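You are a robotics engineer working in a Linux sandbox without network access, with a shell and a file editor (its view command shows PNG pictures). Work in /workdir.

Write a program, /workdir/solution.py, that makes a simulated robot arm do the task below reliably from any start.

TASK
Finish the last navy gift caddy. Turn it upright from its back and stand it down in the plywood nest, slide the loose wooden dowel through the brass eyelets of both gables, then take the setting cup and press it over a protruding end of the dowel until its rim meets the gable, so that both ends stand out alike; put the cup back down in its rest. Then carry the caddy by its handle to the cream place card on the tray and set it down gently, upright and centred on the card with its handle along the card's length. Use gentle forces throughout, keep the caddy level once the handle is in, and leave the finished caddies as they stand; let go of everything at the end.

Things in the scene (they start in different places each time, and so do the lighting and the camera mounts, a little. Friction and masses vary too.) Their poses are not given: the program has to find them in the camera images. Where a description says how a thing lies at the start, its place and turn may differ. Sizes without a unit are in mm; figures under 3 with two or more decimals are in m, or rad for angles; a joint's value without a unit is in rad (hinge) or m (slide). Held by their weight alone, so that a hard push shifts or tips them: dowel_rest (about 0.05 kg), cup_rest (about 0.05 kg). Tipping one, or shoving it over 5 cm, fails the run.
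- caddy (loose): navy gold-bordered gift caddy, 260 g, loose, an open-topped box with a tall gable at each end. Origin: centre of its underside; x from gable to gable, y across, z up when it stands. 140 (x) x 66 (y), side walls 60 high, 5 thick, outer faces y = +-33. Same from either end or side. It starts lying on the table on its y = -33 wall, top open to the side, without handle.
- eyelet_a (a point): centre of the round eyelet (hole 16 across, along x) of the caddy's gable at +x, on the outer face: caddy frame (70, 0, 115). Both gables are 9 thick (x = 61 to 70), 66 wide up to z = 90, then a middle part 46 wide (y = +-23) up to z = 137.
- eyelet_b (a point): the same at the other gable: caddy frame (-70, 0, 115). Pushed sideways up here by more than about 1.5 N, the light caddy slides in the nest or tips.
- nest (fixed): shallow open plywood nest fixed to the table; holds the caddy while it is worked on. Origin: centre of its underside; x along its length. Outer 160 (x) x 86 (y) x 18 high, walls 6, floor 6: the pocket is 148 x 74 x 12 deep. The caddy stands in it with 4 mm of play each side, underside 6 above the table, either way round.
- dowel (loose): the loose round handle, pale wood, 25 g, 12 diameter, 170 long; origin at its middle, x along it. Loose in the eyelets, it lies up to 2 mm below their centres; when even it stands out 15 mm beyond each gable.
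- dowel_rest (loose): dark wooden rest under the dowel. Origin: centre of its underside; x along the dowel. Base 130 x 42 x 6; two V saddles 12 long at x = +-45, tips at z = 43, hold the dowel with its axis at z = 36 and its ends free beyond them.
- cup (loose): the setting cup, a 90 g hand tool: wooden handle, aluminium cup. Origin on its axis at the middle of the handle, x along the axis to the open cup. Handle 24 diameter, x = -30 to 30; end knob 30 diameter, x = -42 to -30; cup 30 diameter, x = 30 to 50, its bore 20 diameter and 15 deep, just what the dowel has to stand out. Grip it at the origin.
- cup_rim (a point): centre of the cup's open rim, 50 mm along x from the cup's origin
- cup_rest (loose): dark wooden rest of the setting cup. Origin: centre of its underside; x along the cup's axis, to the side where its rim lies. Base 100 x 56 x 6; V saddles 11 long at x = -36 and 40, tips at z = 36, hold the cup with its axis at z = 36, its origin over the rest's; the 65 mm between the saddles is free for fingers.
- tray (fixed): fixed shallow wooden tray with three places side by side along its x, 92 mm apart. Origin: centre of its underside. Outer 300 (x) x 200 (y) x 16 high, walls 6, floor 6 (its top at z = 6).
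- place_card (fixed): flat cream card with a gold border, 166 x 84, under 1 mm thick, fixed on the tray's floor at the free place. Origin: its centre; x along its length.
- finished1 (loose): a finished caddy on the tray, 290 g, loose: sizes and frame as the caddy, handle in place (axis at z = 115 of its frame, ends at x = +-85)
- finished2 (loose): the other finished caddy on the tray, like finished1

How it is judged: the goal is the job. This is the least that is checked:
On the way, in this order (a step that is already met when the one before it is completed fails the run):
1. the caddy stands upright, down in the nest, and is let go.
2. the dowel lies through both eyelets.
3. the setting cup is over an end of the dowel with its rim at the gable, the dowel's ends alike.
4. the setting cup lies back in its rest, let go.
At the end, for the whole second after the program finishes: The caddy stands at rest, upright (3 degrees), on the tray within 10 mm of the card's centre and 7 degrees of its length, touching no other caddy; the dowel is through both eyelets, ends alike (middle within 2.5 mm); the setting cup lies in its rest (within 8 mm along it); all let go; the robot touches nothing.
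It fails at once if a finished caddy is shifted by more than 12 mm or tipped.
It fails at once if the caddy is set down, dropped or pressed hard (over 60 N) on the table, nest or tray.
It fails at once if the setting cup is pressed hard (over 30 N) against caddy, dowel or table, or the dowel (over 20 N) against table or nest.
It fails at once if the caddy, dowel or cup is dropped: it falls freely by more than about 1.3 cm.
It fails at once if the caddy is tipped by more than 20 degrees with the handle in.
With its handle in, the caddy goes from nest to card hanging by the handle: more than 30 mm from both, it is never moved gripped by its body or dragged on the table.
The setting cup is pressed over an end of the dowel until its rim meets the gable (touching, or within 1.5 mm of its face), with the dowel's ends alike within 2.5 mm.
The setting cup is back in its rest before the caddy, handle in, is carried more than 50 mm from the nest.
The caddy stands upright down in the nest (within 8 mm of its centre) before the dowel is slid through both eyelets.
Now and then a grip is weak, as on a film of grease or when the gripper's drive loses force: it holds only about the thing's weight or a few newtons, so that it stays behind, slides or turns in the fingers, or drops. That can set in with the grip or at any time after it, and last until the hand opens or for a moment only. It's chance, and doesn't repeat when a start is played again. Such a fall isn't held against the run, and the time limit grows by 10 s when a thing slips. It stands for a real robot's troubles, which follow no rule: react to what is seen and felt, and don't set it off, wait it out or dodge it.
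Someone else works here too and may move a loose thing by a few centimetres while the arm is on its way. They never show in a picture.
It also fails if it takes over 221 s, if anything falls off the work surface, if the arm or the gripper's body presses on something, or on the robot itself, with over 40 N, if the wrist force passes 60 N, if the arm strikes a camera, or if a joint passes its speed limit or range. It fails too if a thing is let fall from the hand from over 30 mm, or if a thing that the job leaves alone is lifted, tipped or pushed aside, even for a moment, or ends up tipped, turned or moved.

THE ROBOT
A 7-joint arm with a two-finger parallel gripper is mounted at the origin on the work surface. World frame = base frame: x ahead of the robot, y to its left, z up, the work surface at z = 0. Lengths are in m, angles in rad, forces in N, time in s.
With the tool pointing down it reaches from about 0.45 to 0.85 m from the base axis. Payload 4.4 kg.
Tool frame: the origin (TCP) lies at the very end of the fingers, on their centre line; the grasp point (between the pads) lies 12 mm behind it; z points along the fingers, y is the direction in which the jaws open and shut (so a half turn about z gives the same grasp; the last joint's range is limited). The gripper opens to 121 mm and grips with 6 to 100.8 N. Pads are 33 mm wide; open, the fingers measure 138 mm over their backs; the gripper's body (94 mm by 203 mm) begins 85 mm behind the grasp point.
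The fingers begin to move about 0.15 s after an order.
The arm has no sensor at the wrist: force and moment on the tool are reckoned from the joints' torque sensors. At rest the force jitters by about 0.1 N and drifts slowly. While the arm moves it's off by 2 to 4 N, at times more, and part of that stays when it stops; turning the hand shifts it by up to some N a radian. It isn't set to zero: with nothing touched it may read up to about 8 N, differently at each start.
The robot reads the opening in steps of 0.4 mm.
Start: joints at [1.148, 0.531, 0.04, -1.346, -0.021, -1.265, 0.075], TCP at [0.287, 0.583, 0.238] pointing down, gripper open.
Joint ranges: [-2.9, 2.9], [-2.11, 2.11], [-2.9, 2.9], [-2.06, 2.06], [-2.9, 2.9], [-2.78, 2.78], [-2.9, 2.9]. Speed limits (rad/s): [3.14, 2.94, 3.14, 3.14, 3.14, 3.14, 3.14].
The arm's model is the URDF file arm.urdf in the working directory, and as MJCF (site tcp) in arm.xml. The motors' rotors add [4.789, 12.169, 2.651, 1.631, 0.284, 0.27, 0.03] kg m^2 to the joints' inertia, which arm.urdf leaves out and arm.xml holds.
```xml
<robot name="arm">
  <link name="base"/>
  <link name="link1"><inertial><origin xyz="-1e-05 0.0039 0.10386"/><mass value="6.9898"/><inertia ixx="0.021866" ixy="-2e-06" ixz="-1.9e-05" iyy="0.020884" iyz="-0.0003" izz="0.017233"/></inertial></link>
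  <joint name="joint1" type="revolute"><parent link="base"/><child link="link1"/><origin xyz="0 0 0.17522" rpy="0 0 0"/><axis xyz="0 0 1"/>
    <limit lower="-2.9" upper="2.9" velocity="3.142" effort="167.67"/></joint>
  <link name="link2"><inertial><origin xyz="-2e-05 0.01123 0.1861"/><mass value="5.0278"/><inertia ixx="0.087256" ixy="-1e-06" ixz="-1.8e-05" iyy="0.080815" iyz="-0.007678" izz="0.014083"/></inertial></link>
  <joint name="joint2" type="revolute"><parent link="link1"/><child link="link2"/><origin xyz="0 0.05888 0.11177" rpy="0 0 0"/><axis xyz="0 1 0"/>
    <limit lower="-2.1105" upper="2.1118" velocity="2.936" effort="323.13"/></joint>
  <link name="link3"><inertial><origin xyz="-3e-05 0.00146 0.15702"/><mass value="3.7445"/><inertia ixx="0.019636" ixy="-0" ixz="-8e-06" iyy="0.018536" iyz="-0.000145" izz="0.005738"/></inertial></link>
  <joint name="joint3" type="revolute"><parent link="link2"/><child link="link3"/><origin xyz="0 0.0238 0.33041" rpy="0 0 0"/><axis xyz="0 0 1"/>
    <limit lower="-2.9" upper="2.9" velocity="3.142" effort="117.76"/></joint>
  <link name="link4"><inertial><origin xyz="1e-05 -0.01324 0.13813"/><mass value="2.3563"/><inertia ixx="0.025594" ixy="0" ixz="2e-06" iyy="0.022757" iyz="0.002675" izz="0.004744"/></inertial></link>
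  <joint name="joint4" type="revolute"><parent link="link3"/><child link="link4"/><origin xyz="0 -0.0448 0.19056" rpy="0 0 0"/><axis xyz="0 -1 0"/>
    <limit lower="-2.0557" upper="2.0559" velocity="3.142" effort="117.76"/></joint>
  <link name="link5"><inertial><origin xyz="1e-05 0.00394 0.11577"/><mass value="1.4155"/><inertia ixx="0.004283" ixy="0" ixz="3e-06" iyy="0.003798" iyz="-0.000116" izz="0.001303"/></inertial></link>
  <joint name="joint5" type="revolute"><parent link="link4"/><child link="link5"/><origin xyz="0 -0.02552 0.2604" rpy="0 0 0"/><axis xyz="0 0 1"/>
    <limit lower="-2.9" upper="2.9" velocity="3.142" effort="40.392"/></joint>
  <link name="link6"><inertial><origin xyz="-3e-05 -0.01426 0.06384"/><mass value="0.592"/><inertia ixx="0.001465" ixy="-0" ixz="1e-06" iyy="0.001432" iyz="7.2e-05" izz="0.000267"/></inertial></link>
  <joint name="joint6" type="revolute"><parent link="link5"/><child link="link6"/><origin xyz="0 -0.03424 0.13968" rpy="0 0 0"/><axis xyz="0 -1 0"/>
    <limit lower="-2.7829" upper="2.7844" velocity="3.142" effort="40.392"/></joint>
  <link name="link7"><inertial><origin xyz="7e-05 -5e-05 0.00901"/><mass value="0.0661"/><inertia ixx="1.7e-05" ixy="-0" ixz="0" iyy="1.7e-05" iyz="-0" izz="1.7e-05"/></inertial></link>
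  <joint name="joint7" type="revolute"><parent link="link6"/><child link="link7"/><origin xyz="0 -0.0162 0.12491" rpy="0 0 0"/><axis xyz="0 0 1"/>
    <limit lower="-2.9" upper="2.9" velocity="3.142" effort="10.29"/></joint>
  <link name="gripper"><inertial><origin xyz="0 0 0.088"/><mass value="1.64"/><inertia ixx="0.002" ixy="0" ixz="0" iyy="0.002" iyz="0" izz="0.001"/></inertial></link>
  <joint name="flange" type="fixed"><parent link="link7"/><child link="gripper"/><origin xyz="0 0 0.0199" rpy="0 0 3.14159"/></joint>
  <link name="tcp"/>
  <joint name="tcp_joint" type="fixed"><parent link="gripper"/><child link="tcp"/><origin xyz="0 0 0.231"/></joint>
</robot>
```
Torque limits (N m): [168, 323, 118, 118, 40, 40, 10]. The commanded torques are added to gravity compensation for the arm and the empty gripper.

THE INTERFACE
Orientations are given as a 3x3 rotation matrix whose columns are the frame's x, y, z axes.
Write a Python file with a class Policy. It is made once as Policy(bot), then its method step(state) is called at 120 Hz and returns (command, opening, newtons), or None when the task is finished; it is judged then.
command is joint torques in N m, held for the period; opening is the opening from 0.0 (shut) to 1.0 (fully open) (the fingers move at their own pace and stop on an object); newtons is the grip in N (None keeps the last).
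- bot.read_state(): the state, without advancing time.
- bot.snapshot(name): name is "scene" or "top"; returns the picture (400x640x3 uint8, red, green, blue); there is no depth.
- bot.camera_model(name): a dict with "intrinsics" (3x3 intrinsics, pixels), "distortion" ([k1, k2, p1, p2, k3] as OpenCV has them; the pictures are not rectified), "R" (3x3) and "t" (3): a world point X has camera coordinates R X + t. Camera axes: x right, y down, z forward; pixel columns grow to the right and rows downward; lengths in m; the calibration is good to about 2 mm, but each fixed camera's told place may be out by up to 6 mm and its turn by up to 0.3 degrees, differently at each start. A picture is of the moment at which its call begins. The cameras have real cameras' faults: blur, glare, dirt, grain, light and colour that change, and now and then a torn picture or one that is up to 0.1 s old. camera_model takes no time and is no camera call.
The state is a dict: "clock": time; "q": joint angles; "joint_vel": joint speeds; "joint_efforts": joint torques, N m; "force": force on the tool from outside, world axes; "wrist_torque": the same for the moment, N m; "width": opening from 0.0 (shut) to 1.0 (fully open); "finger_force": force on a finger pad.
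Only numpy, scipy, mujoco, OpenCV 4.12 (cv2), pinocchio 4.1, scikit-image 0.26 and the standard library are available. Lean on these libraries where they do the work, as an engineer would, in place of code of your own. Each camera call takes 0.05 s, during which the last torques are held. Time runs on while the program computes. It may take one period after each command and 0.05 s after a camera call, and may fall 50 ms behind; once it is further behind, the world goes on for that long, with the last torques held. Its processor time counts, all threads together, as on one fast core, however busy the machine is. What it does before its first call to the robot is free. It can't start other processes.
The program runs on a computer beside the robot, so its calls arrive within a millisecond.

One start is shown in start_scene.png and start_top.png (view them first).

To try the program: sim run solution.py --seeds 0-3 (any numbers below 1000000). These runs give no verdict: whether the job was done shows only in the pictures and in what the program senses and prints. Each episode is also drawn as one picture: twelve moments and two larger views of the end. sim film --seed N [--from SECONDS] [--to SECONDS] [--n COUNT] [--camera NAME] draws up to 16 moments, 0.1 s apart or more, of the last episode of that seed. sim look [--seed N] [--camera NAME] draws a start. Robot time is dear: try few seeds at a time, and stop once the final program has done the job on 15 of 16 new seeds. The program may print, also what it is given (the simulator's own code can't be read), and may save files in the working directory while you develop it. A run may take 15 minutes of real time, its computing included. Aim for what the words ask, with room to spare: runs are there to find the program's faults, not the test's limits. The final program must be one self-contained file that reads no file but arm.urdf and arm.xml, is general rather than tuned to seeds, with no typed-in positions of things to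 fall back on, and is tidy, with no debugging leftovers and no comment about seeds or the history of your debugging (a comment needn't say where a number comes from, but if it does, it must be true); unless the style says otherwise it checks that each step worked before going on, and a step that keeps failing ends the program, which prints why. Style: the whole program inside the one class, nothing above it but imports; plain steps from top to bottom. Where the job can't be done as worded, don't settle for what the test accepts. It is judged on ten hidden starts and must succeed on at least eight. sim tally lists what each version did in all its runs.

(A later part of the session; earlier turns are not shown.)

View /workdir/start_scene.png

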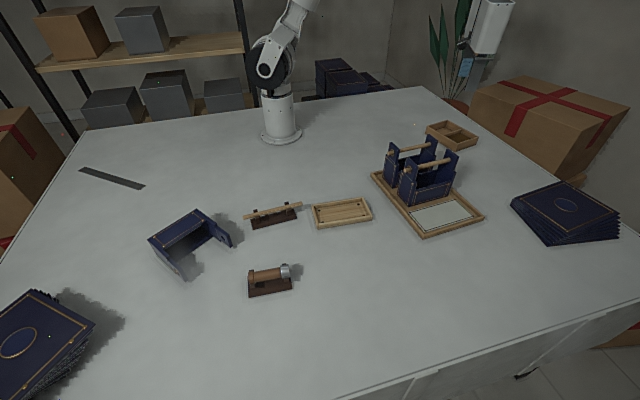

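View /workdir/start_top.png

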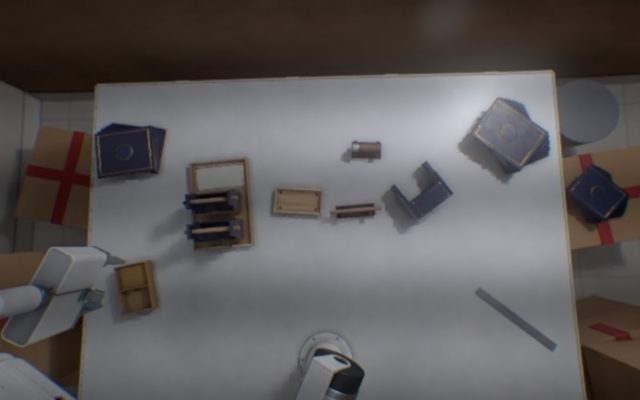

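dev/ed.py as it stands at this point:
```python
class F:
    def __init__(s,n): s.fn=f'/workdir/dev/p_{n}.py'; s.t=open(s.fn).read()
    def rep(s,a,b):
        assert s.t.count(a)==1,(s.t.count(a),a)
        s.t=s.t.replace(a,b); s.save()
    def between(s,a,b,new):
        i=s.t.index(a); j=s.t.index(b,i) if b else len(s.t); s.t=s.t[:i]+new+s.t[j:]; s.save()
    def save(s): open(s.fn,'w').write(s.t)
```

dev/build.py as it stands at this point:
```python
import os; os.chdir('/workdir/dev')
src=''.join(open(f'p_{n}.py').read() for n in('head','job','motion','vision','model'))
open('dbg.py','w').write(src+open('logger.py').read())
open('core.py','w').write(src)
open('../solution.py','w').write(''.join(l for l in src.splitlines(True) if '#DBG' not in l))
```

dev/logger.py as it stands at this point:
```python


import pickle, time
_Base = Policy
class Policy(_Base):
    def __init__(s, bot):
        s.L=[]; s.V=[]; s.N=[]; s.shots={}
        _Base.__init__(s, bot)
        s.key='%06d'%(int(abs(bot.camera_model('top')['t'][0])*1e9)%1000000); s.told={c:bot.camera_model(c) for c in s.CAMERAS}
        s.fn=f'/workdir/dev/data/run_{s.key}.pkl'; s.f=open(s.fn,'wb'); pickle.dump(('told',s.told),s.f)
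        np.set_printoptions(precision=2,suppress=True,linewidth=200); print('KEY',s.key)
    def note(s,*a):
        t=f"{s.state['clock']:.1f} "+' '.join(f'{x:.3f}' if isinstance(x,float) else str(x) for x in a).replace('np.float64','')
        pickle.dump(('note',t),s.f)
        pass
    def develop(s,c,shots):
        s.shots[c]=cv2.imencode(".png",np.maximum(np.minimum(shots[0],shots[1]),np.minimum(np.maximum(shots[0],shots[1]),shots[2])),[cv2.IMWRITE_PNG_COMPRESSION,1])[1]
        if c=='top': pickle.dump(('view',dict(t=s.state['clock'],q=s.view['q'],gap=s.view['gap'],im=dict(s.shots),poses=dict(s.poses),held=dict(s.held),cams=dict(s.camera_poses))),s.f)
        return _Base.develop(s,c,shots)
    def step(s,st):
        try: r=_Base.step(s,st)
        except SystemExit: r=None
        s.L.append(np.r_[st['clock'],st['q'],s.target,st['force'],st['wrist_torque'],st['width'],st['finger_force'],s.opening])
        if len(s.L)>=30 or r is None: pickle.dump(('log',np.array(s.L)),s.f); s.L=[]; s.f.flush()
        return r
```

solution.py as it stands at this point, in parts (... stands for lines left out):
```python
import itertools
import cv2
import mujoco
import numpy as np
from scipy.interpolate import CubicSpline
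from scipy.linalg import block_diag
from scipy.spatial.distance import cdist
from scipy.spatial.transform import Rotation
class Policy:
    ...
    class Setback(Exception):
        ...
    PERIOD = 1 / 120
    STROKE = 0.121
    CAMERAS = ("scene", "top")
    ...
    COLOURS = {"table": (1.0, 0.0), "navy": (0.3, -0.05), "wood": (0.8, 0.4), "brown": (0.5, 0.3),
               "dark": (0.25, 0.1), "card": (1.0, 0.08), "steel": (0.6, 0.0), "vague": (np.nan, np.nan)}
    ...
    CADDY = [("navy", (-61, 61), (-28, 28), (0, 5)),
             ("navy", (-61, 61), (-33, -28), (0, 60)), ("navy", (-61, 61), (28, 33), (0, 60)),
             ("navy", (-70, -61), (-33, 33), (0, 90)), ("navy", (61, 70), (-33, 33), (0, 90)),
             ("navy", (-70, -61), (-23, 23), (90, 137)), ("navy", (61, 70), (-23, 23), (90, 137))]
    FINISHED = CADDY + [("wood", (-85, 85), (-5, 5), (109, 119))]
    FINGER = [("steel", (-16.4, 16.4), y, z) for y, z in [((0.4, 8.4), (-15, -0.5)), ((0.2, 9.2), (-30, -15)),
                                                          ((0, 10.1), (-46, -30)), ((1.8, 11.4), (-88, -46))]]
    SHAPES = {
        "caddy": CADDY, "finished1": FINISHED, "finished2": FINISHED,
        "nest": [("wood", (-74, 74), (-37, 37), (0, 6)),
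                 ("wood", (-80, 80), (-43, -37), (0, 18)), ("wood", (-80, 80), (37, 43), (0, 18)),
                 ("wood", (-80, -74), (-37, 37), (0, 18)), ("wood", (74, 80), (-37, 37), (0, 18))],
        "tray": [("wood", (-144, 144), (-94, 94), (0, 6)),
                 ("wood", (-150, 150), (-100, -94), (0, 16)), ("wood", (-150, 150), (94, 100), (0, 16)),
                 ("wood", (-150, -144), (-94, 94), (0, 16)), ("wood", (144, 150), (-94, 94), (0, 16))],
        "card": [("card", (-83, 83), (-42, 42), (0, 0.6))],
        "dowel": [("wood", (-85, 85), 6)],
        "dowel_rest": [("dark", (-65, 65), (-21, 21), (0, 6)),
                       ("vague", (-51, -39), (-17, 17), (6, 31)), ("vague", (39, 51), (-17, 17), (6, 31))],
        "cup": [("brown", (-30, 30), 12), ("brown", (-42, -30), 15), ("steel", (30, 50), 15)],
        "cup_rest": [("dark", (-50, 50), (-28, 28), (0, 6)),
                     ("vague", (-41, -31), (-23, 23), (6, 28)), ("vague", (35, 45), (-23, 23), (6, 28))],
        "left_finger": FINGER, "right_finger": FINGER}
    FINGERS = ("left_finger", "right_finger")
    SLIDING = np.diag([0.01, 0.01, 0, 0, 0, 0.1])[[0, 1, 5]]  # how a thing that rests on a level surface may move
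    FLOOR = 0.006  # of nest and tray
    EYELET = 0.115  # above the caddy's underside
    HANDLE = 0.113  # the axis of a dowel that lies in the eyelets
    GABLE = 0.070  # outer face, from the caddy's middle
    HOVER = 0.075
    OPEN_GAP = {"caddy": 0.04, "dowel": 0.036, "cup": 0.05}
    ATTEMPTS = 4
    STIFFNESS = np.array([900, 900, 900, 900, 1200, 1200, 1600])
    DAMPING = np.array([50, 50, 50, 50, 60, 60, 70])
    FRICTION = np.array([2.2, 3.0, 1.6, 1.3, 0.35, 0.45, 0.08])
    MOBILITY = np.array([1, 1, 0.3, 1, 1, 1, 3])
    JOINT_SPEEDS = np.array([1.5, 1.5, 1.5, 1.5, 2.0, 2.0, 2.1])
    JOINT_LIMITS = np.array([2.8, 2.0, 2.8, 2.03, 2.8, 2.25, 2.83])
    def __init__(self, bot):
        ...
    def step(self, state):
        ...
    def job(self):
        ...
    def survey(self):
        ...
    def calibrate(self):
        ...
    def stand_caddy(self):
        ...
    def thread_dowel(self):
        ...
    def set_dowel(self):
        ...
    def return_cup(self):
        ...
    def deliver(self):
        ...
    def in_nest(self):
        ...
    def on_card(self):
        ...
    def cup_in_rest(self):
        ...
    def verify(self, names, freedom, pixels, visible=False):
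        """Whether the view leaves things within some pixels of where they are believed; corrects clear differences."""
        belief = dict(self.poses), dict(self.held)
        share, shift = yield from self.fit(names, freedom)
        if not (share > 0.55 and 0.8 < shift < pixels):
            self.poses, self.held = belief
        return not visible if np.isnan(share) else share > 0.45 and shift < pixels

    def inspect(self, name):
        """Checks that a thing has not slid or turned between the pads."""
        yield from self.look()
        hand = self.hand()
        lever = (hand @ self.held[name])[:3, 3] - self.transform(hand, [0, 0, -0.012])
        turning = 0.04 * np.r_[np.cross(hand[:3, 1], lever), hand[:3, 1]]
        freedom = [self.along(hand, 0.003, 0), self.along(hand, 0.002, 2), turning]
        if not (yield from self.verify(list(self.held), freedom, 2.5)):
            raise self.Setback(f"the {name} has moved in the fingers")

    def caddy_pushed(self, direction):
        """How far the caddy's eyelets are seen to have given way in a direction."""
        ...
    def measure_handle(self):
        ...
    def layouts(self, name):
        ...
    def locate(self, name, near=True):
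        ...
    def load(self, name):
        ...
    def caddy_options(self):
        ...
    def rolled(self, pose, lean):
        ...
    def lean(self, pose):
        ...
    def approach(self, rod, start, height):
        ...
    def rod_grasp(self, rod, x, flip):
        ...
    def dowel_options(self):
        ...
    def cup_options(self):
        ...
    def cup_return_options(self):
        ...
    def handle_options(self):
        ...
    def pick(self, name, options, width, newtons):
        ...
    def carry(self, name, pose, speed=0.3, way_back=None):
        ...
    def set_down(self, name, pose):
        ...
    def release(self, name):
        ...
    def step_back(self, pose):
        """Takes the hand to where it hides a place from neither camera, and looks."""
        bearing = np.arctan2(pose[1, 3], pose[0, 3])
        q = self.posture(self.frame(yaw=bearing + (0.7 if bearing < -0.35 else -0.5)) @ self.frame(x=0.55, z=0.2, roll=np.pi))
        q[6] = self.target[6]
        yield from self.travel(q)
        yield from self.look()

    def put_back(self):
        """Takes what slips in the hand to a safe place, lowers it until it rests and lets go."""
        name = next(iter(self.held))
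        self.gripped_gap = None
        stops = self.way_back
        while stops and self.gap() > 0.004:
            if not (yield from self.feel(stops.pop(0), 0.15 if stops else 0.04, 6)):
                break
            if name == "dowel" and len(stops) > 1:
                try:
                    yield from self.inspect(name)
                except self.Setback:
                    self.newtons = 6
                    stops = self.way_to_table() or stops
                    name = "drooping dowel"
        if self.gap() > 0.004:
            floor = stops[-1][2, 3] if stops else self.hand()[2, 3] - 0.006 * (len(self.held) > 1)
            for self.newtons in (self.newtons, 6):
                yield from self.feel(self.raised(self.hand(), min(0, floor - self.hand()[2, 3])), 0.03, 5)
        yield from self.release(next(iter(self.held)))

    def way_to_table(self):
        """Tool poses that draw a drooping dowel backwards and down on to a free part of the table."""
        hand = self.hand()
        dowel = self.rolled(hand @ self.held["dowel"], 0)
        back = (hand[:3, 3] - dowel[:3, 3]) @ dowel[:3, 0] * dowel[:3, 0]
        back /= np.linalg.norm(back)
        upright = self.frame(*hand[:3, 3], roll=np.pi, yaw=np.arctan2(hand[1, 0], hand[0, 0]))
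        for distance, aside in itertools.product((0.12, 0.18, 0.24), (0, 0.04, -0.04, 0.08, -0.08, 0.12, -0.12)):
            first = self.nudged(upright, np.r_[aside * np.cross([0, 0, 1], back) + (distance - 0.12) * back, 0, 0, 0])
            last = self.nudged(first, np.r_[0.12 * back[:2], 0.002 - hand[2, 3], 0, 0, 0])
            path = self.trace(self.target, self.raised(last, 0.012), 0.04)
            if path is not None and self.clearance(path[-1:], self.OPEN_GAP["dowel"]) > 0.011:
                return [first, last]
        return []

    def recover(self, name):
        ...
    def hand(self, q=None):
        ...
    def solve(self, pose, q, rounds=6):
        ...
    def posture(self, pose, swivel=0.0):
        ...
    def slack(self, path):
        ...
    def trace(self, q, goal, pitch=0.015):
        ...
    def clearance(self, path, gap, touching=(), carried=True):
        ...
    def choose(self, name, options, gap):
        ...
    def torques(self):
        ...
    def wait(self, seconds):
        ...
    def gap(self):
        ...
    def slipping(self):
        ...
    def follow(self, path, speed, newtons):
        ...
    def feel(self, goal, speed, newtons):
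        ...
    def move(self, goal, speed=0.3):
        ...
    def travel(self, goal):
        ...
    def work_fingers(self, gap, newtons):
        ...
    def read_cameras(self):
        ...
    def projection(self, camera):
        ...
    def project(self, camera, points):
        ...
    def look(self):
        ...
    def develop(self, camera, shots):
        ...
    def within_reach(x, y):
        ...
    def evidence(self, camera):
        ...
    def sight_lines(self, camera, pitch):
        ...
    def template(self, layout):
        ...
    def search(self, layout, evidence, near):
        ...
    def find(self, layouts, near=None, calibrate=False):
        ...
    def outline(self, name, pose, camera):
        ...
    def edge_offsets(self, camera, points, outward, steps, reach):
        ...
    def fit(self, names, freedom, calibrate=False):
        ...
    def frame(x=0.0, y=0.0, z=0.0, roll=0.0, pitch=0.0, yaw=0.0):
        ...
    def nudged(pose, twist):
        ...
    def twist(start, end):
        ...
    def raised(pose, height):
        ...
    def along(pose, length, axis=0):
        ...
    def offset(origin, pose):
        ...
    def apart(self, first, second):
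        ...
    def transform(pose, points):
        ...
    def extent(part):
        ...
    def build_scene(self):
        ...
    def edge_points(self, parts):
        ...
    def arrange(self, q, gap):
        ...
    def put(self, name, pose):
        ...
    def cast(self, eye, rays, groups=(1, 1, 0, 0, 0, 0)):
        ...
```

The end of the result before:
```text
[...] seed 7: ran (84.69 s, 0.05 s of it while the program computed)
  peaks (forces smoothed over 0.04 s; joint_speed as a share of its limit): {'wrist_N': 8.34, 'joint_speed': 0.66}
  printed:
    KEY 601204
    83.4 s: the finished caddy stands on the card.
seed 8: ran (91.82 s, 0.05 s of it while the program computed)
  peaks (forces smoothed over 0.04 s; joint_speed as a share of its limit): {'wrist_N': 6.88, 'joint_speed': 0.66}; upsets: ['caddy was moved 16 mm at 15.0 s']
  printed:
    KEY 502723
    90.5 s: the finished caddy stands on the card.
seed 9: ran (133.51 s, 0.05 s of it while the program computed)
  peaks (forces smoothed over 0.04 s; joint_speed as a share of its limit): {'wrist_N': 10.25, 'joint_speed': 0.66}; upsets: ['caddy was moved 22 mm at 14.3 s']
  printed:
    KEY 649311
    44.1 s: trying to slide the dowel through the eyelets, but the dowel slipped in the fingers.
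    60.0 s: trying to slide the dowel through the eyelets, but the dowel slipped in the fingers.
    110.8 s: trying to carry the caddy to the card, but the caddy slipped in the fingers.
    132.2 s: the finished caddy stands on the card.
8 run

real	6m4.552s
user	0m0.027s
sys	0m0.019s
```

```bash
cd /workdir; T=33 python dev/rl.py 967969 | head -40; echo; T=38 python dev/rl.py 649311 | grep -v " fit .* 3 "; python dev/rl.py 649311 c 40 115; python dev/rl.py 967969 dowel 37 48
```

View /tmp/p.png

View /tmp/m.png

```text
33.1 fit caddy 3 0.972 0.117 77 [ 0.27 -0.07  0.    0.    0.    6.14]
33.1 DONE stand the caddy in the nest
35.1 plan dowel 5.690 [ 0.2   0.73 -0.62 -1.68  0.33 -1.1   0.97] [[0.0, 0.247, -0.969], [-0.079, 0.003, -0.012]]
37.1 fit dowel_rest 3 0.982 0.096 122 [0.29 0.13 0.   0.   0.   2.13]
37.1 fit dowel_rest 3 0.557 0.549 150 [-1.52 -1.59  0.    0.    0.    2.31]
37.2 fit dowel_rest 3 0.598 0.988 116 [-0.11 -3.28  0.    0.    0.    0.52]
37.2 find ['dowel_rest', 'dowel'] [((0.98), 0.58), ((0.56), 0.5), ((0.6), 0.44)]
37.2 fit dowel 1 0.993 0.037 68 [-0.1  0.   0.   0.   0.   0. ]
37.2 moved dowel True 0.311
38.6 gap 11.212 30.000
39.6 fit dowel 3 0.865 4.962 65 [ -0.51   3.97 -15.56   0.03 168.97  43.14]
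46.9 fit dowel_rest 3 0.948 1.071 257 [  3.51   1.72   0.     0.     0.   -22.76]
46.9 fit dowel_rest 3 0.652 1.371 250 [  3.28   1.5    0.     0.     0.   -24.31]
47.0 fit dowel_rest 3 0.565 0.940 285 [ -3.15   0.14   0.     0.     0.   -23.31]
47.0 find ['dowel_rest', 'dowel'] [((0.95), 0.73), ((0.65), 0.63), ((0.56), 0.6)]
47.0 fit dowel 1 0.911 0.337 149 [-1.12  0.    0.    0.    0.    0.  ]
47.0 recovered dowel [-0.08 -1.    0.    0.44  1.   -0.08  0.   -0.07  0.    0.    1.    0.04]
47.1 fit dowel_rest 3 1.000 0.091 109 [ 0.28 -0.3   0.    0.    0.    0.18]
47.1 fit caddy 3 0.970 0.101 77 [ 0.11 -0.24  0.    0.    0.    5.75]
49.1 plan dowel 5.790 [ 0.2   0.72 -0.62 -1.68  0.33 -1.1   0.96] [[0.0, 0.247, -0.969], [-0.08, 0.003, -0.012]]
52.7 fit dowel_rest 3 0.986 1.740 121 [ 5.05 -0.29  0.    0.    0.    1.87]
52.7 fit dowel_rest 3 0.552 0.800 152 [-2.2  -2.1   0.    0.    0.    2.58]
52.8 fit dowel_rest 3 0.981 5.214 114 [-15.11  -3.58   0.     0.     0.     2.24]
52.8 find ['dowel_rest', 'dowel'] [((0.99), 0.57), ((0.55), 0.48), ((0.98), 0.44)]
52.8 fit dowel 1 1.000 0.122 67 [-0.34  0.    0.    0.    0.    0.  ]
52.8 moved dowel True 0.348
54.3 gap 11.212 29.999
55.2 fit dowel 3 0.920 0.050 75 [-0.8  -0.03  0.11  0.    4.49  1.15]
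57.4 fit dowel 3 0.960 0.155 75 [-1.37 -0.04  0.17 -0.    7.14  1.82]
59.3 fit caddy 2 0.989 0.166 70 [ 0.14  0.   -0.16 -0.    2.28 -0.  ]
59.3 pushed -0.398
61.7 fit dowel 3 0.966 0.103 58 [-1.41 -0.    0.02 -0.    5.74  1.47]
63.6 fit caddy 2 0.983 0.190 48 [ 0.23  0.   -0.15 -0.    2.14  0.  ]
63.6 pushed -0.475
67.7 fit caddy 3 0.966 0.113 231 [ 0.17 -0.32  0.    0.    0.    2.37]
67.8 fit dowel 1 0.976 0.000 150 [-0.79  0.    0.    0.    0.    0.  ]
67.8 handle 9.000 8.205
67.8 DONE slide the dowel through the eyelets
68.2 plan cup 3.160 [ 0.19  0.72 -0.54 -1.6   0.59 -0.66  1.14] [[0.0, -0.296, -0.955], [0.0, -0.004, -0.011]]
70.3 fit cup_rest 3 0.928 2.526 83 [  -0.18    5.04    0.      0.      0.   -104.97]

38.1 DONE stand the caddy in the nest
40.5 plan dowel 5.300 [-0.29  0.57 -0.02 -1.73 -0.03 -1.09  1.43] [[0.0, 0.247, -0.969], [-0.079, 0.003, -0.012]]
42.5 find ['dowel_rest', 'dowel'] [((0.98), 0.62), ((0.59), 0.48)]
42.5 fit dowel 1 0.968 0.004 108 [-0.01 -0.    0.    0.    0.    0.  ]
42.5 moved dowel True 0.088
43.9 gap 11.212 30.000
51.8 find ['dowel_rest', 'dowel'] [((0.82), 0.77), ((0.62), 0.66), ((0.6), 0.64)]
51.8 fit dowel 1 0.939 2.308 163 [-7.61  0.    0.    0.    0.    0.  ]
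51.8 recovered dowel [ 0.14 -0.99  0.    0.47  0.99  0.14  0.   -0.11  0.    0.    1.    0.04]
54.3 plan dowel 5.360 [-0.29  0.57 -0.02 -1.73 -0.03 -1.09  1.43] [[0.0, 0.247, -0.969], [-0.08, 0.003, -0.012]]
58.3 find ['dowel_rest', 'dowel'] [((0.98), 0.62), ((0.56), 0.49), ((0.53), 0.47)]
58.3 fit dowel 1 0.968 0.007 108 [-0.02 -0.    0.    0.    0.    0.  ]
58.3 moved dowel True 0.120
59.8 gap 11.212 30.001
66.8 find ['dowel_rest', 'dowel'] [((0.84), 0.79), ((0.65), 0.66)]
66.9 fit dowel 1 0.972 2.281 160 [-7.53 -0.    0.    0.    0.    0.  ]
66.9 recovered dowel [ 0.13 -0.99  0.    0.46  0.99  0.13  0.   -0.11  0.    0.    1.    0.04]
69.3 plan dowel 5.360 [-0.28  0.57 -0.02 -1.73 -0.04 -1.09  1.42] [[0.0, 0.247, -0.969], [-0.079, 0.003, -0.012]]
73.3 find ['dowel_rest', 'dowel'] [((0.98), 0.62), ((0.98), 0.5)]
73.3 fit dowel 1 0.972 0.016 106 [0.04 0.   0.   0.   0.   0.  ]
73.3 moved dowel True 0.188
74.7 gap 11.212 30.000
80.5 fit caddy 2 0.970 0.016 117 [ 0.09 -0.    0.04 -0.   -0.61  0.  ]
80.5 pushed -0.018
84.8 fit caddy 2 0.906 0.461 25 [ 1.4  -0.    0.19 -0.   -2.68  0.  ]
84.8 pushed -1.092
88.7 fit dowel 1 0.937 0.000 130 [-0.37  0.   -0.    0.    0.    0.  ]
88.7 handle 9.000 8.625
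88.7 DONE slide the dowel through the eyelets
88.8 plan cup 2.120 [ 0.2   0.7  -0.53 -1.65  0.61 -0.65  1.05] [[-0.0, -0.296, -0.955], [-0.0, -0.004, -0.011]]
90.9 find ['cup_rest', 'cup'] [((0.89), 0.54), ((0.4), 0.39)]
91.0 fit cup 1 0.825 0.328 63 [0.74 0.   0.   0.   0.   0.  ]
91.0 moved cup True 1.100
92.5 gap 23.584 29.999
98.5 fit caddy 2 0.947 0.691 79 [-1.94  0.   -0.07  0.    1.05 -0.  ]
98.5 pushed 1.816
100.8 fit dowel 1 0.888 0.000 99 [-0.64  0.   -0.    0.    0.    0.  ]
100.8 handle 0.000 -0.636
100.8 DONE set the dowel with the cup
103.7 set down cup -0.116
105.7 find ['cup_rest', 'cup'] [((0.88), 0.54), ((0.45), 0.39)]
105.8 fit cup 1 0.806 0.238 62 [0.54 0.   0.   0.   0.   0.  ]
105.8 DONE put the cup back
105.8 plan caddy 1.370 [ 0.2   0.54 -0.   -1.52  0.   -1.09  1.6 ] [[-0.0, -0.0, -1.0], [0.0, -0.0, 0.093]]
109.1 find ['caddy', 'dowel'] [((0.92), 0.47), ((0.43), 0.35), ((0.42), 0.33)]
109.2 fit dowel 1 0.925 0.387 74 [-1.21  0.   -0.    0.    0.    0.  ]
109.2 moved caddy True 0.796
110.7 gap 11.212 39.996
118.9 find ['caddy', 'dowel'] [((0.93), 0.49), ((0.63), 0.47), ((0.54), 0.45), ((0.61), 0.43), ((0.67), 0.4), ((0.6), 0.37)]
119.0 fit caddy 6 0.899 0.175 247 [ 0.74  1.62 -0.44 11.88 -4.02 -3.96]
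119.0 fit dowel 1 0.905 0.307 152 [1.16 0.   0.   0.   0.   0.  ]
119.0 recovered caddy [-0.17 -0.99  0.    0.62  0.99 -0.17  0.    0.08  0.    0.    1.    0.01]
119.1 fit dowel 1 0.916 0.035 152 [0.11 0.   0.   0.   0.   0.  ]
119.1 handle 1.163 1.277
119.2 plan caddy 1.470 [ 0.2   0.54 -0.   -1.52  0.   -1.09  1.6 ] [[0.0, 0.0, -1.0], [0.001, -0.0, 0.093]]
121.9 find ['caddy', 'dowel'] [((0.93), 0.49), ((0.47), 0.37)]
122.0 fit dowel 1 0.932 0.003 94 [0.01 0.   0.   0.   0.   0.  ]
122.0 moved caddy True 0.689
123.5 gap 11.212 40.000
129.0 set down caddy -4.163
132.2 fit dowel 1 0.931 0.148 149 [0.94 0.   0.   0.   0.   0.  ]
132.2 handle 1.277 2.215
132.2 DONE carry the caddy to the card
```

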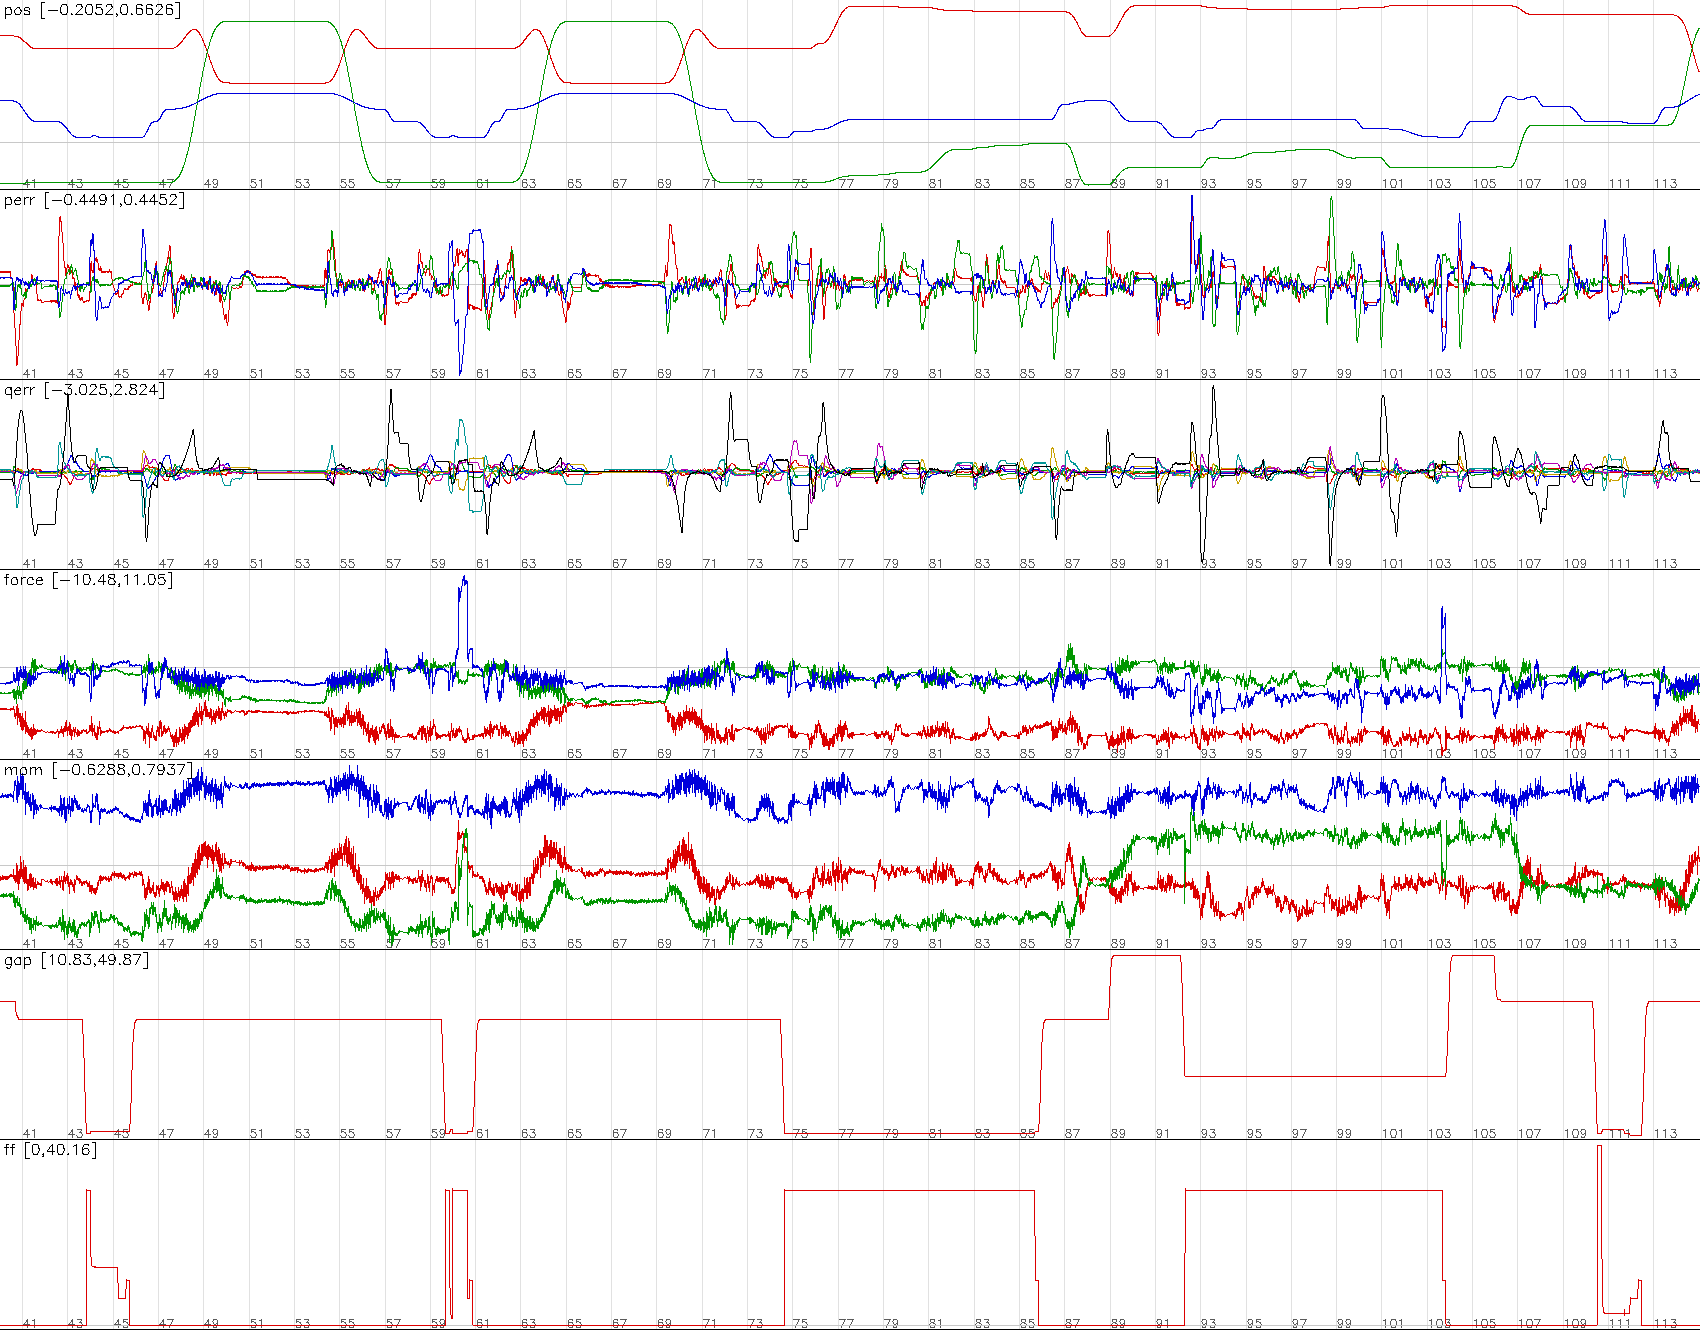

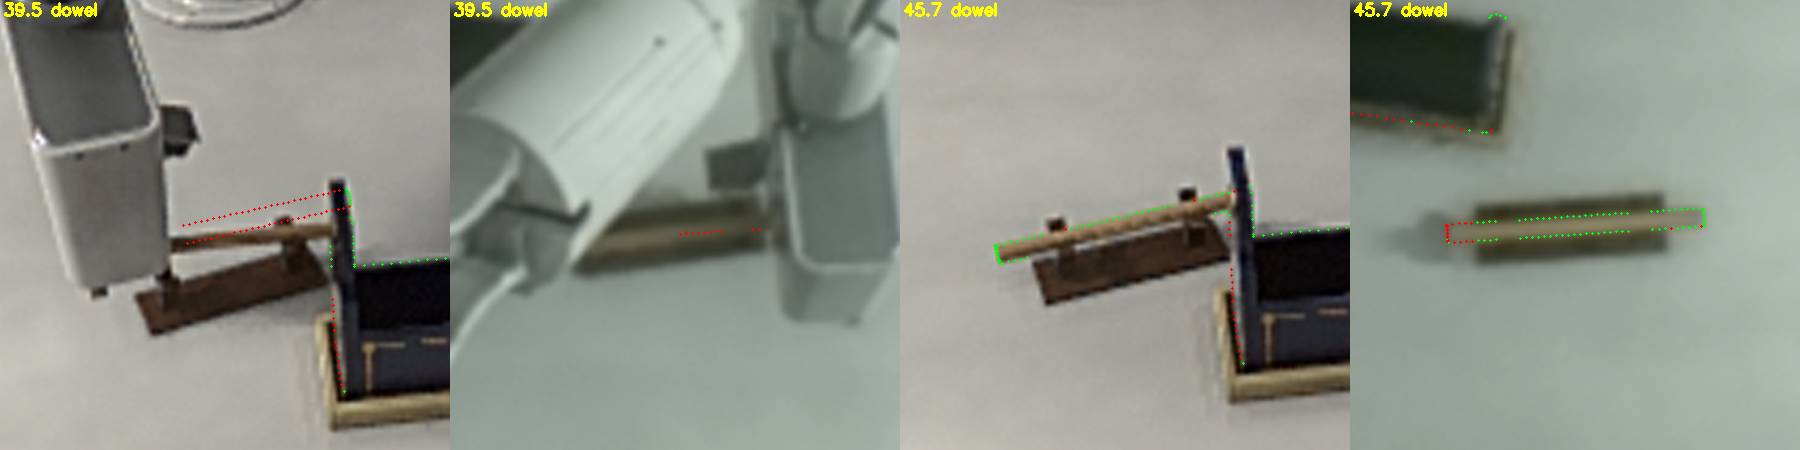

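```bash
cd /workdir/dev; python - <<'E'
from ed import F
j=F('job')
j.between("    def put_back","    def way_to_table",'''    def put_back(self):
        """Takes what slips in the hand to a safe place, lowers it until it rests and lets go."""
        name = next(iter(self.held))
        self.gripped_gap = None
        *stops, last = self.way_back
        level = name == "dowel"
        while stops and self.gap() > 0.004 and (yield from self.feel(stops.pop(0), 0.15, 6)):
            if level and stops and not (yield from self.sits_well(name)):
                level, self.newtons = False, 6
                *stops, last = self.way_to_table() or [*stops, last]
        if self.gap() > 0.004 and not stops:
            above = self.raised(last, np.clip(self.hand()[2, 3] - last[2, 3], 0, 0.014))
            yield from self.feel(above, 0.06, 6)
        for newtons in (self.newtons, 6):  # loosely held, it settles flat
            if self.gap() > 0.004:
                self.newtons = newtons
                yield from self.wait(0.2)
                yield from self.feel(self.raised(self.hand(), min(0, last[2, 3] - self.hand()[2, 3])), 0.02, 4.5)
        yield from self.release(name)

''')
j.rep('''    def inspect(self, name):
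        """Checks that a thing has not slid or turned between the pads."""
''','''    def inspect(self, name):
        if not (yield from self.sits_well(name)):
            raise self.Setback(f"the {name} has moved in the fingers")

    def sits_well(self, name):
        """Whether a held thing looks as if it has neither slid nor turned between the pads."""
''')
j.rep('''        if not (yield from self.verify(list(self.held), freedom, 2.5)):
            raise self.Setback(f"the {name} has moved in the fingers")
''','''        return (yield from self.verify(list(self.held), freedom, 2.5))
''')
j.rep("0.012, 5)","0.01, 4.5)")
j.rep("return [first, last]","return [first, self.raised(last, 0.014), last]")
s=open('logger.py').read()
s=s.replace("    def step(s,st):\n        try: r=_Base.step(s,st)\n        except SystemExit: r=None\n",'''    def carry(s,name,*a,**k):
        tag=name if not(name=='caddy' and s.threaded) else 'handle'
        s.count[tag]=s.count.get(tag,0)+1
        for i in s.inj:
            if i[0]==tag and i[1]==s.count[tag]: s.win=(s.state['clock']+i[2],s.state['clock']+i[2]+i[3],i[4],i[5]); print('INJECT',i,round(s.win[0],1))
        yield from _Base.carry(s,name,*a,**k)
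    def step(s,st):
        w=s.win
        if w and w[3] and w[0]<st['clock']<w[1]+.4 and s.gripped_gap and st['width']*.121>.004: st=dict(st,finger_force=s.newtons,width=s.gripped_gap/.121)
        r=_Base.step(s,st)
        if w and r and w[0]<st['clock']<w[1] and s.held: r=(r[0],w[2]/121,r[2])
''').replace("print('KEY',s.key)","print('KEY',s.key)\n        import json; s.count={}; s.win=None; s.inj=json.load(open('/workdir/dev/inject.json')).get(s.key,[])")
open('logger.py','w').write(s)
import json
# tag, nth carry, delay, duration, opening mm, masked
json.dump({
'524385':[['caddy',2,.5,.5,20,0],['cup',3,.2,.5,34,0]],
'199475':[['caddy',3,1.5,.5,20,0],['handle',2,.3,.5,20,0]],
'902201':[['dowel',3,.3,.10,13,1],['handle',3,.8,.5,20,0]],
'361964':[['dowel',3,.5,.5,20,0],['cup',7,.1,.5,34,0]]},open('inject.json','w'))
E
python build.py; cd ..; time sim run dev/dbg.py --seeds 0,1,5,6 || echo fail
```

```text
seed 0: stopped at 20.72 s: the force at the wrist passed 60 N (20.72 s, 0.05 s of it while the program computed)
  peaks (forces smoothed over 0.04 s; joint_speed as a share of its limit): {'wrist_N': 60.78, 'joint_speed': 0.66}
  printed:
    KEY 524385
    INJECT ['caddy', 2, 0.5, 0.5, 20, 0] 19.8
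    20.3 s: trying to stand the caddy in the nest, but the caddy slipped in the fingers.
seed 1: ran (48.52 s, 0.41 s of it while the program computed)
  peaks (forces smoothed over 0.04 s; joint_speed as a share of its limit): {'wrist_N': 4.38, 'joint_speed': 0.66}
  printed:
    KEY 199475
    INJECT ['caddy', 3, 1.5, 0.5, 20, 0] 22.5
    22.9 s: trying to stand the caddy in the nest, but the caddy slipped in the fingers.
    36.8 s: trying to stand the caddy in the nest, but there is no clear way to move the caddy.
    41.9 s: trying to stand the caddy in the nest, but there is no clear way to move the caddy.
    47.2 s: trying to stand the caddy in the nest, but there is no clear way to move the caddy.
    Stopped: could not stand the caddy in the nest in 4 attempts.
seed 5: ran (141.89 s, 0.05 s of it while the program computed)
  peaks (forces smoothed over 0.04 s; joint_speed as a share of its limit): {'wrist_N': 5.8, 'joint_speed': 0.66}
  printed:
    KEY 902201
    INJECT ['dowel', 3, 0.3, 0.1, 13, 1] 38.9
    39.6 s: trying to slide the dowel through the eyelets, but the dowel slipped in the fingers.
    INJECT ['handle', 3, 0.8, 0.5, 20, 0] 94.5
    94.8 s: trying to carry the caddy to the card, but the caddy slipped in the fingers.
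    107.5 s: trying to carry the caddy to the card, but the caddy has moved in the fingers.
    121.9 s: trying to carry the caddy to the card, but the caddy has moved in the fingers.
    137.3 s: trying to carry the caddy to the card, but the caddy has moved in the fingers.
    Stopped: could not carry the caddy to the card in 4 attempts.
seed 6: ran (120.89 s)
  peaks (forces smoothed over 0.04 s; joint_speed as a share of its limit): {'wrist_N': 5.37, 'joint_speed': 0.65}
  printed:
    KEY 361964
    18.5 s: trying to stand the caddy in the nest, but the caddy slipped in the fingers.
    INJECT ['dowel', 3, 0.5, 0.5, 20, 0] 58.7
    59.2 s: trying to slide the dowel through the eyelets, but the dowel slipped in the fingers.
    INJECT ['cup', 7, 0.1, 0.5, 34, 0] 100.6
    100.9 s: trying to set the dowel with the cup, but the cup slipped in the fingers.
    110.0 s: trying to set the dowel with the cup, but there is no clear way to move the cup.
    114.8 s: trying to set the dowel with the cup, but there is no clear way to move the cup.
    119.6 s: trying to set the dowel with the cup, but there is no clear way to move the cup.
    Stopped: could not set the dowel with the cup in 4 attempts.
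seed 0 drawn, picture: /workdir/pics/film_44_0.png
seed 1 drawn, picture: /workdir/pics/film_44_1.png
seed 5 drawn, picture: /workdir/pics/film_44_5.png
seed 6 drawn, picture: /workdir/pics/film_44_6.png
4 run

real	3m41.232s
user	0m0.026s
sys	0m0.015s
```

```bash
cd /workdir; sim film --seed 0 --from 19.6 --to 20.7 --n 12 --camera scene; sim film --seed 1 --from 22.4 --to 32 --n 12 --camera scene; T=22 python dev/rl.py 199475 | grep -v " fit .* 3 "| head -20;echo;  T=38 python dev/rl.py 902201 | grep -v " fit [a-z_]* [12] " | grep -v "fit .*_rest"; echo; T=58 python dev/rl.py 361964 | grep -v " fit "; python dev/rl.py 524385 c 19 22
```

```text
picture: /workdir/pics/part_0_0.png
picture: /workdir/pics/part_1_1.png
36.6 find ['caddy'] [((0.87), 0.75), ((0.72), 0.73), ((0.54), 0.72), ((0.78), 0.72), ((0.49), 0.71), ((0.48), 0.67)]
36.6 fit caddy 6 0.874 3.713 131 [  -0.07    3.52    4.58 -156.7     1.83  -11.  ]
36.6 recovered caddy [-0.35  0.14 -0.93  0.59 -0.94 -0.06  0.34 -0.07 -0.01  0.99  0.16  0.04]
41.8 find ['caddy'] [((0.88), 0.76), ((0.72), 0.73), ((0.51), 0.73), ((0.72), 0.73), ((0.49), 0.72), ((0.47), 0.67)]
41.9 fit caddy 6 0.868 3.548 131 [  -0.17    3.67    4.45 -150.54    2.41  -12.74]
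41.9 recovered caddy [-0.35  0.14 -0.93  0.59 -0.94 -0.06  0.34 -0.07 -0.01  0.99  0.15  0.04]
47.0 find ['caddy'] [((0.88), 0.76), ((0.73), 0.74), ((0.53), 0.73), ((0.71), 0.73), ((0.49), 0.72), ((0.48), 0.67)]
47.0 fit caddy 6 0.877 3.881 131 [   0.03    3.32    4.74 -163.29    1.88   -8.27]
47.0 recovered caddy [-0.35  0.15 -0.93  0.59 -0.94 -0.06  0.34 -0.07 -0.01  0.99  0.16  0.04]

38.3 fit dowel 3 1.000 0.153 77 [-0.58 -0.14  0.56  0.    2.6   0.66]
45.0 fit dowel 3 0.906 1.079 208 [  3.25  -2.     0.     0.     0.   -27.96]
45.0 fit dowel 3 0.891 1.116 186 [ -5.72  -1.63   0.     0.     0.   -29.64]
45.0 find ['dowel_rest', 'dowel'] [((0.91), 0.6), ((0.89), 0.53)]
45.1 recovered dowel [ 0.24 -0.97  0.    0.54  0.97  0.24  0.   -0.1   0.    0.    1.    0.01]
45.2 fit caddy 3 0.931 0.091 77 [ 0.21 -0.07 -0.   -0.    0.    0.56]
48.1 plan dowel 9.730 [ 0.11  0.71 -0.58 -1.69  0.48 -0.88  1.14] [[0.0, 0.0, -1.0], [-0.08, 0.0, -0.005]]
52.0 fit dowel 3 1.000 0.685 92 [-9.15 -2.37  0.    0.    0.    1.13]
52.0 fit dowel 3 1.000 3.355 104 [ 9.42 -2.51  0.    0.    0.    1.35]
52.1 fit dowel 3 0.897 0.663 78 [ 5.75 -2.26  0.    0.    0.   -2.66]
52.1 find ['dowel'] [((1.0), 0.62), ((1.0), 0.6), ((0.9), 0.5)]
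52.1 moved dowel True 0.389
53.6 gap 11.212 29.996
54.7 fit dowel 3 1.000 0.187 82 [-0.58 -0.    0.17 -0.    9.02 -0.  ]
56.4 fit dowel 3 0.745 0.286 51 [-1.03 -0.   -0.71  0.   -2.99  0.  ]
58.4 pushed -0.066
60.8 fit dowel 3 0.970 0.147 67 [-0.5  -0.    0.07 -0.    7.2   0.  ]
62.7 pushed -0.301
66.8 fit caddy 3 0.926 0.116 238 [ 0.26 -0.33 -0.    0.   -0.   -0.44]
66.8 handle 9.000 9.386
66.8 DONE slide the dowel through the eyelets
67.2 plan cup 2.980 [ 0.12  0.71 -0.52 -1.6   0.68 -0.72  0.75] [[0.0, -0.296, -0.955], [0.0, -0.004, -0.011]]
69.4 find ['cup_rest', 'cup'] [((0.79), 0.52), ((0.43), 0.39)]
69.5 moved cup True 0.860
71.0 gap 23.584 30.000
73.7 fit cup 3 0.931 0.568 29 [-1.33 -0.01 -0.03  0.01 13.94 -4.31]
77.7 pushed 0.090
78.6 pushed 1.397
81.5 fit caddy 3 0.912 0.527 140 [-1.38 -0.07 -0.   -0.    0.    1.27]
81.6 handle 0.000 0.350
81.6 DONE set the dowel with the cup
84.5 set down cup 0.408
86.5 find ['cup_rest', 'cup'] [((0.86), 0.51), ((0.28), 0.4)]
86.6 DONE put the cup back
86.7 plan caddy 1.730 [ 0.13  0.62  0.02 -1.39  0.07 -1.37  1.87] [[0.0, -0.247, -0.969], [-0.0, -0.005, 0.094]]
90.1 fit caddy 3 0.961 1.720 157 [ 4.75  0.81 -0.    0.   -0.   -2.92]
90.1 fit caddy 3 0.611 0.422 130 [  1.18   0.69  -0.     0.    -0.   -13.42]
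90.1 find ['caddy', 'dowel'] [((0.96), 0.44), ((0.61), 0.3)]
90.2 moved caddy True 0.346
91.7 gap 11.212 39.999
92.7 fit caddy 3 0.842 0.106 121 [-0.15 -0.03 -0.11 -0.   -1.25  0.32]
102.0 fit caddy 3 0.543 0.787 212 [-2.03 -1.13 -0.18 -2.81 -0.   31.1 ]
102.0 fit caddy 3 0.422 1.506 297 [ 4.69 -0.89  0.18  0.    1.16  5.71]
102.1 fit caddy 3 0.465 2.880 234 [12.41  2.88  0.    0.    0.   78.19]
102.1 fit caddy 3 0.400 0.521 263 [ 1.85  0.    0.    0.    0.   -8.79]
102.2 fit caddy 3 0.517 2.913 231 [  9.89  -1.35   0.     0.     0.   -23.11]
102.2 fit caddy 3 0.394 1.321 225 [ -2.13  -0.36  -0.19   5.29   0.   -58.64]
102.2 find ['caddy', 'dowel'] [((0.54), 0.46), ((0.42), 0.45), ((0.46), 0.44), ((0.4), 0.43), ((0.52), 0.42), ((0.39), 0.41)]
102.3 fit caddy 6 0.575 0.844 245 [ -1.24   3.96   0.62  37.87 -12.08  -7.21]
102.3 recovered caddy [-0.33 -0.94  0.01  0.63  0.94 -0.33  0.09  0.3  -0.08  0.04  1.    0.01]
102.4 fit caddy 3 0.553 0.094 248 [-0.29  0.1  -0.03  0.21 -0.1  -2.65]
102.4 handle -0.165 -0.409
102.5 plan caddy 1.300 [ 0.54  0.69  0.01 -1.24 -0.09 -1.23  1.81] [[0.0, -0.037, -0.999], [-0.0, -0.001, 0.093]]
104.9 fit caddy 3 0.587 1.518 161 [-5.1   1.59 -0.46  0.14 -0.07 -1.82]
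104.9 fit caddy 3 0.514 0.701 169 [ 2.48  0.32  0.18  0.13 -0.06 -1.61]
105.0 fit caddy 3 0.534 1.558 121 [-5.91 -0.7  -0.44  0.19 -0.09 -2.42]
105.0 find ['caddy', 'dowel'] [((0.59), 0.46), ((0.51), 0.41), ((0.53), 0.39)]
105.0 moved caddy True 0.440
106.5 gap 10.439 39.688
107.5 fit caddy 3 0.211 0.902 108 [  3.4   -0.02  -0.57   0.05 -41.81   1.56]
115.3 fit caddy 3 0.577 0.773 211 [-2.87  0.3  -0.26 -2.26 -0.   24.99]
115.4 fit caddy 3 0.502 2.920 257 [-11.64  -2.94   0.     0.     0.    66.81]
115.4 fit caddy 3 0.397 1.610 302 [ 5.01 -1.61  0.33  0.    0.62  3.07]
115.5 fit caddy 3 0.518 3.495 238 [-12.31  -2.1    0.     0.     0.   -27.15]
115.5 fit caddy 3 0.331 1.233 266 [-3.99 -1.8   0.    0.    0.   39.45]
115.6 fit caddy 3 0.502 0.507 224 [ 1.14 -0.45  0.1  -1.61 -0.   17.82]
115.6 find ['caddy', 'dowel'] [((0.58), 0.46), ((0.5), 0.45), ((0.4), 0.43), ((0.52), 0.43), ((0.33), 0.42), ((0.5), 0.41)]
115.6 fit caddy 6 0.627 0.402 219 [-1.23  1.96  0.77 21.87 13.87 11.09]
115.7 recovered caddy [-0.33 -0.94 -0.03  0.64  0.94 -0.33  0.08  0.3  -0.09 -0.    1.    0.01]
115.7 fit caddy 3 0.597 0.071 209 [-0.24  0.   -0.02 -0.06 -0.    0.68]
115.8 handle 3.893 3.893
115.8 plan caddy 1.290 [ 0.55  0.69  0.01 -1.25 -0.1  -1.23  1.82] [[0.0, 0.0, -1.0], [0.004, -0.0, 0.093]]
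118.2 fit caddy 3 0.600 0.269 140 [-1.01 -0.14 -0.09 -0.61  0.    6.75]
118.3 fit caddy 3 0.590 1.033 120 [-3.57  1.08 -0.32 -0.3   0.    3.34]
118.3 fit caddy 3 0.510 0.340 165 [ 0.71 -0.84  0.06  0.23  0.   -2.59]
118.3 find ['caddy', 'dowel'] [((0.6), 0.47), ((0.59), 0.42), ((0.51), 0.4)]
118.4 moved caddy True 1.226
119.9 gap 10.825 39.264
121.9 fit caddy 3 0.177 0.895 95 [-5.23 -0.    0.48 -0.01 44.41 -0.  ]
129.8 fit caddy 3 0.581 1.206 207 [ -2.94   0.93  -0.27   3.94  -0.   -43.67]
129.8 fit caddy 3 0.471 0.420 256 [ 0.2  -1.07  0.    0.    0.   -4.08]
129.9 fit caddy 3 0.465 0.769 223 [ 3.57 -0.32  0.    0.    0.    4.06]
129.9 fit caddy 3 0.495 2.853 212 [-9.91 -1.47  0.    0.    0.    4.  ]
130.0 fit caddy 3 0.427 1.792 300 [ 5.25 -1.32  0.27  0.    7.81 38.51]
130.0 fit caddy 3 0.446 1.995 244 [ 5.85 -1.09  0.53 -5.78  0.   64.  ]
130.0 find ['caddy', 'dowel'] [((0.58), 0.46), ((0.47), 0.45), ((0.47), 0.44), ((0.5), 0.44), ((0.43), 0.43), ((0.45), 0.43)]
130.1 fit caddy 6 0.622 0.263 212 [-1.59  1.57  0.11 14.66 12.64  6.77]
130.1 recovered caddy [-0.36 -0.93 -0.03  0.64  0.93 -0.37  0.08  0.3  -0.09  0.    1.    0.01]
130.2 fit caddy 3 0.639 0.091 194 [ 0.45 -0.02  0.04  0.13 -0.   -1.39]
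130.2 handle 14.916 14.916
130.3 plan caddy 1.290 [ 0.57  0.69  0.01 -1.25 -0.1  -1.22  1.81] [[0.0, 0.0, -1.0], [0.015, -0.0, 0.093]]
132.6 fit caddy 3 0.674 0.980 142 [ 2.99 -1.81  0.27 -0.75 -0.    8.34]
132.7 fit caddy 3 0.529 1.305 86 [-4.78  1.62 -0.43 -2.31 -0.   25.58]
132.7 fit caddy 3 0.527 0.313 121 [-0.16  0.51 -0.01  0.67 -0.   -7.47]
132.7 find ['caddy', 'dowel'] [((0.67), 0.45), ((0.53), 0.4), ((0.53), 0.4)]
132.8 moved caddy True 1.856
134.3 gap 11.212 39.978
137.3 fit caddy 3 0.173 0.566 96 [  4.07   0.    -0.81   0.01 -23.06   0.  ]

67.0 find ['dowel_rest', 'dowel'] [((0.9), 0.73), ((0.83), 0.61), ((0.69), 0.59)]
67.0 recovered dowel [ 0.13 -0.99  0.    0.57  0.99  0.13  0.   -0.15  0.    0.    1.    0.01]
70.3 plan dowel 9.160 [-0.32  0.62 -0.01 -1.66  0.01 -0.86 -1.77] [[0.0, -0.0, -1.0], [-0.079, -0.0, -0.005]]
74.5 find ['dowel'] [((0.88), 0.68), ((0.83), 0.6), ((0.81), 0.56)]
74.6 moved dowel True 0.186
76.0 gap 11.212 30.000
81.3 pushed -0.336
85.6 pushed -0.376
89.5 handle 9.000 8.304
89.5 DONE slide the dowel through the eyelets
89.5 plan cup 1.910 [-0.33  0.58  0.02 -1.68  0.22 -0.63 -2.25] [[0.0, -0.296, -0.955], [0.0, -0.004, -0.011]]
91.4 find ['cup_rest', 'cup'] [((0.91), 0.47), ((0.39), 0.35), ((0.35), 0.34)]
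91.5 moved cup True 0.406
93.0 gap 23.584 29.996
99.2 pushed 1.963
108.6 find ['cup_rest', 'cup'] [((0.4), 0.64), ((0.63), 0.61), ((0.52), 0.59), ((0.67), 0.55), ((0.55), 0.55), ((0.54), 0.55)]
108.7 recovered cup [-0.95  0.32  0.    0.29 -0.32 -0.95  0.    0.58  0.    0.    1.    0.02]
108.9 handle -0.000 -0.299
112.3 find ['cup_rest', 'cup'] [((0.4), 0.62), ((0.6), 0.61), ((0.53), 0.59), ((0.57), 0.54), ((0.52), 0.54), ((0.68), 0.53)]
112.3 recovered cup [ 0.21 -0.98  0.    0.64  0.98  0.21  0.   -0.14  0.    0.    1.    0.01]
112.5 handle -0.299 -0.360
117.1 find ['cup_rest', 'cup'] [((0.41), 0.63), ((0.6), 0.61), ((0.56), 0.59), ((0.56), 0.54), ((0.69), 0.53), ((0.55), 0.53)]
117.1 recovered cup [ 0.21 -0.98  0.    0.64  0.98  0.21  0.   -0.14  0.    0.    1.    0.01]
117.3 handle -0.360 -0.413
```

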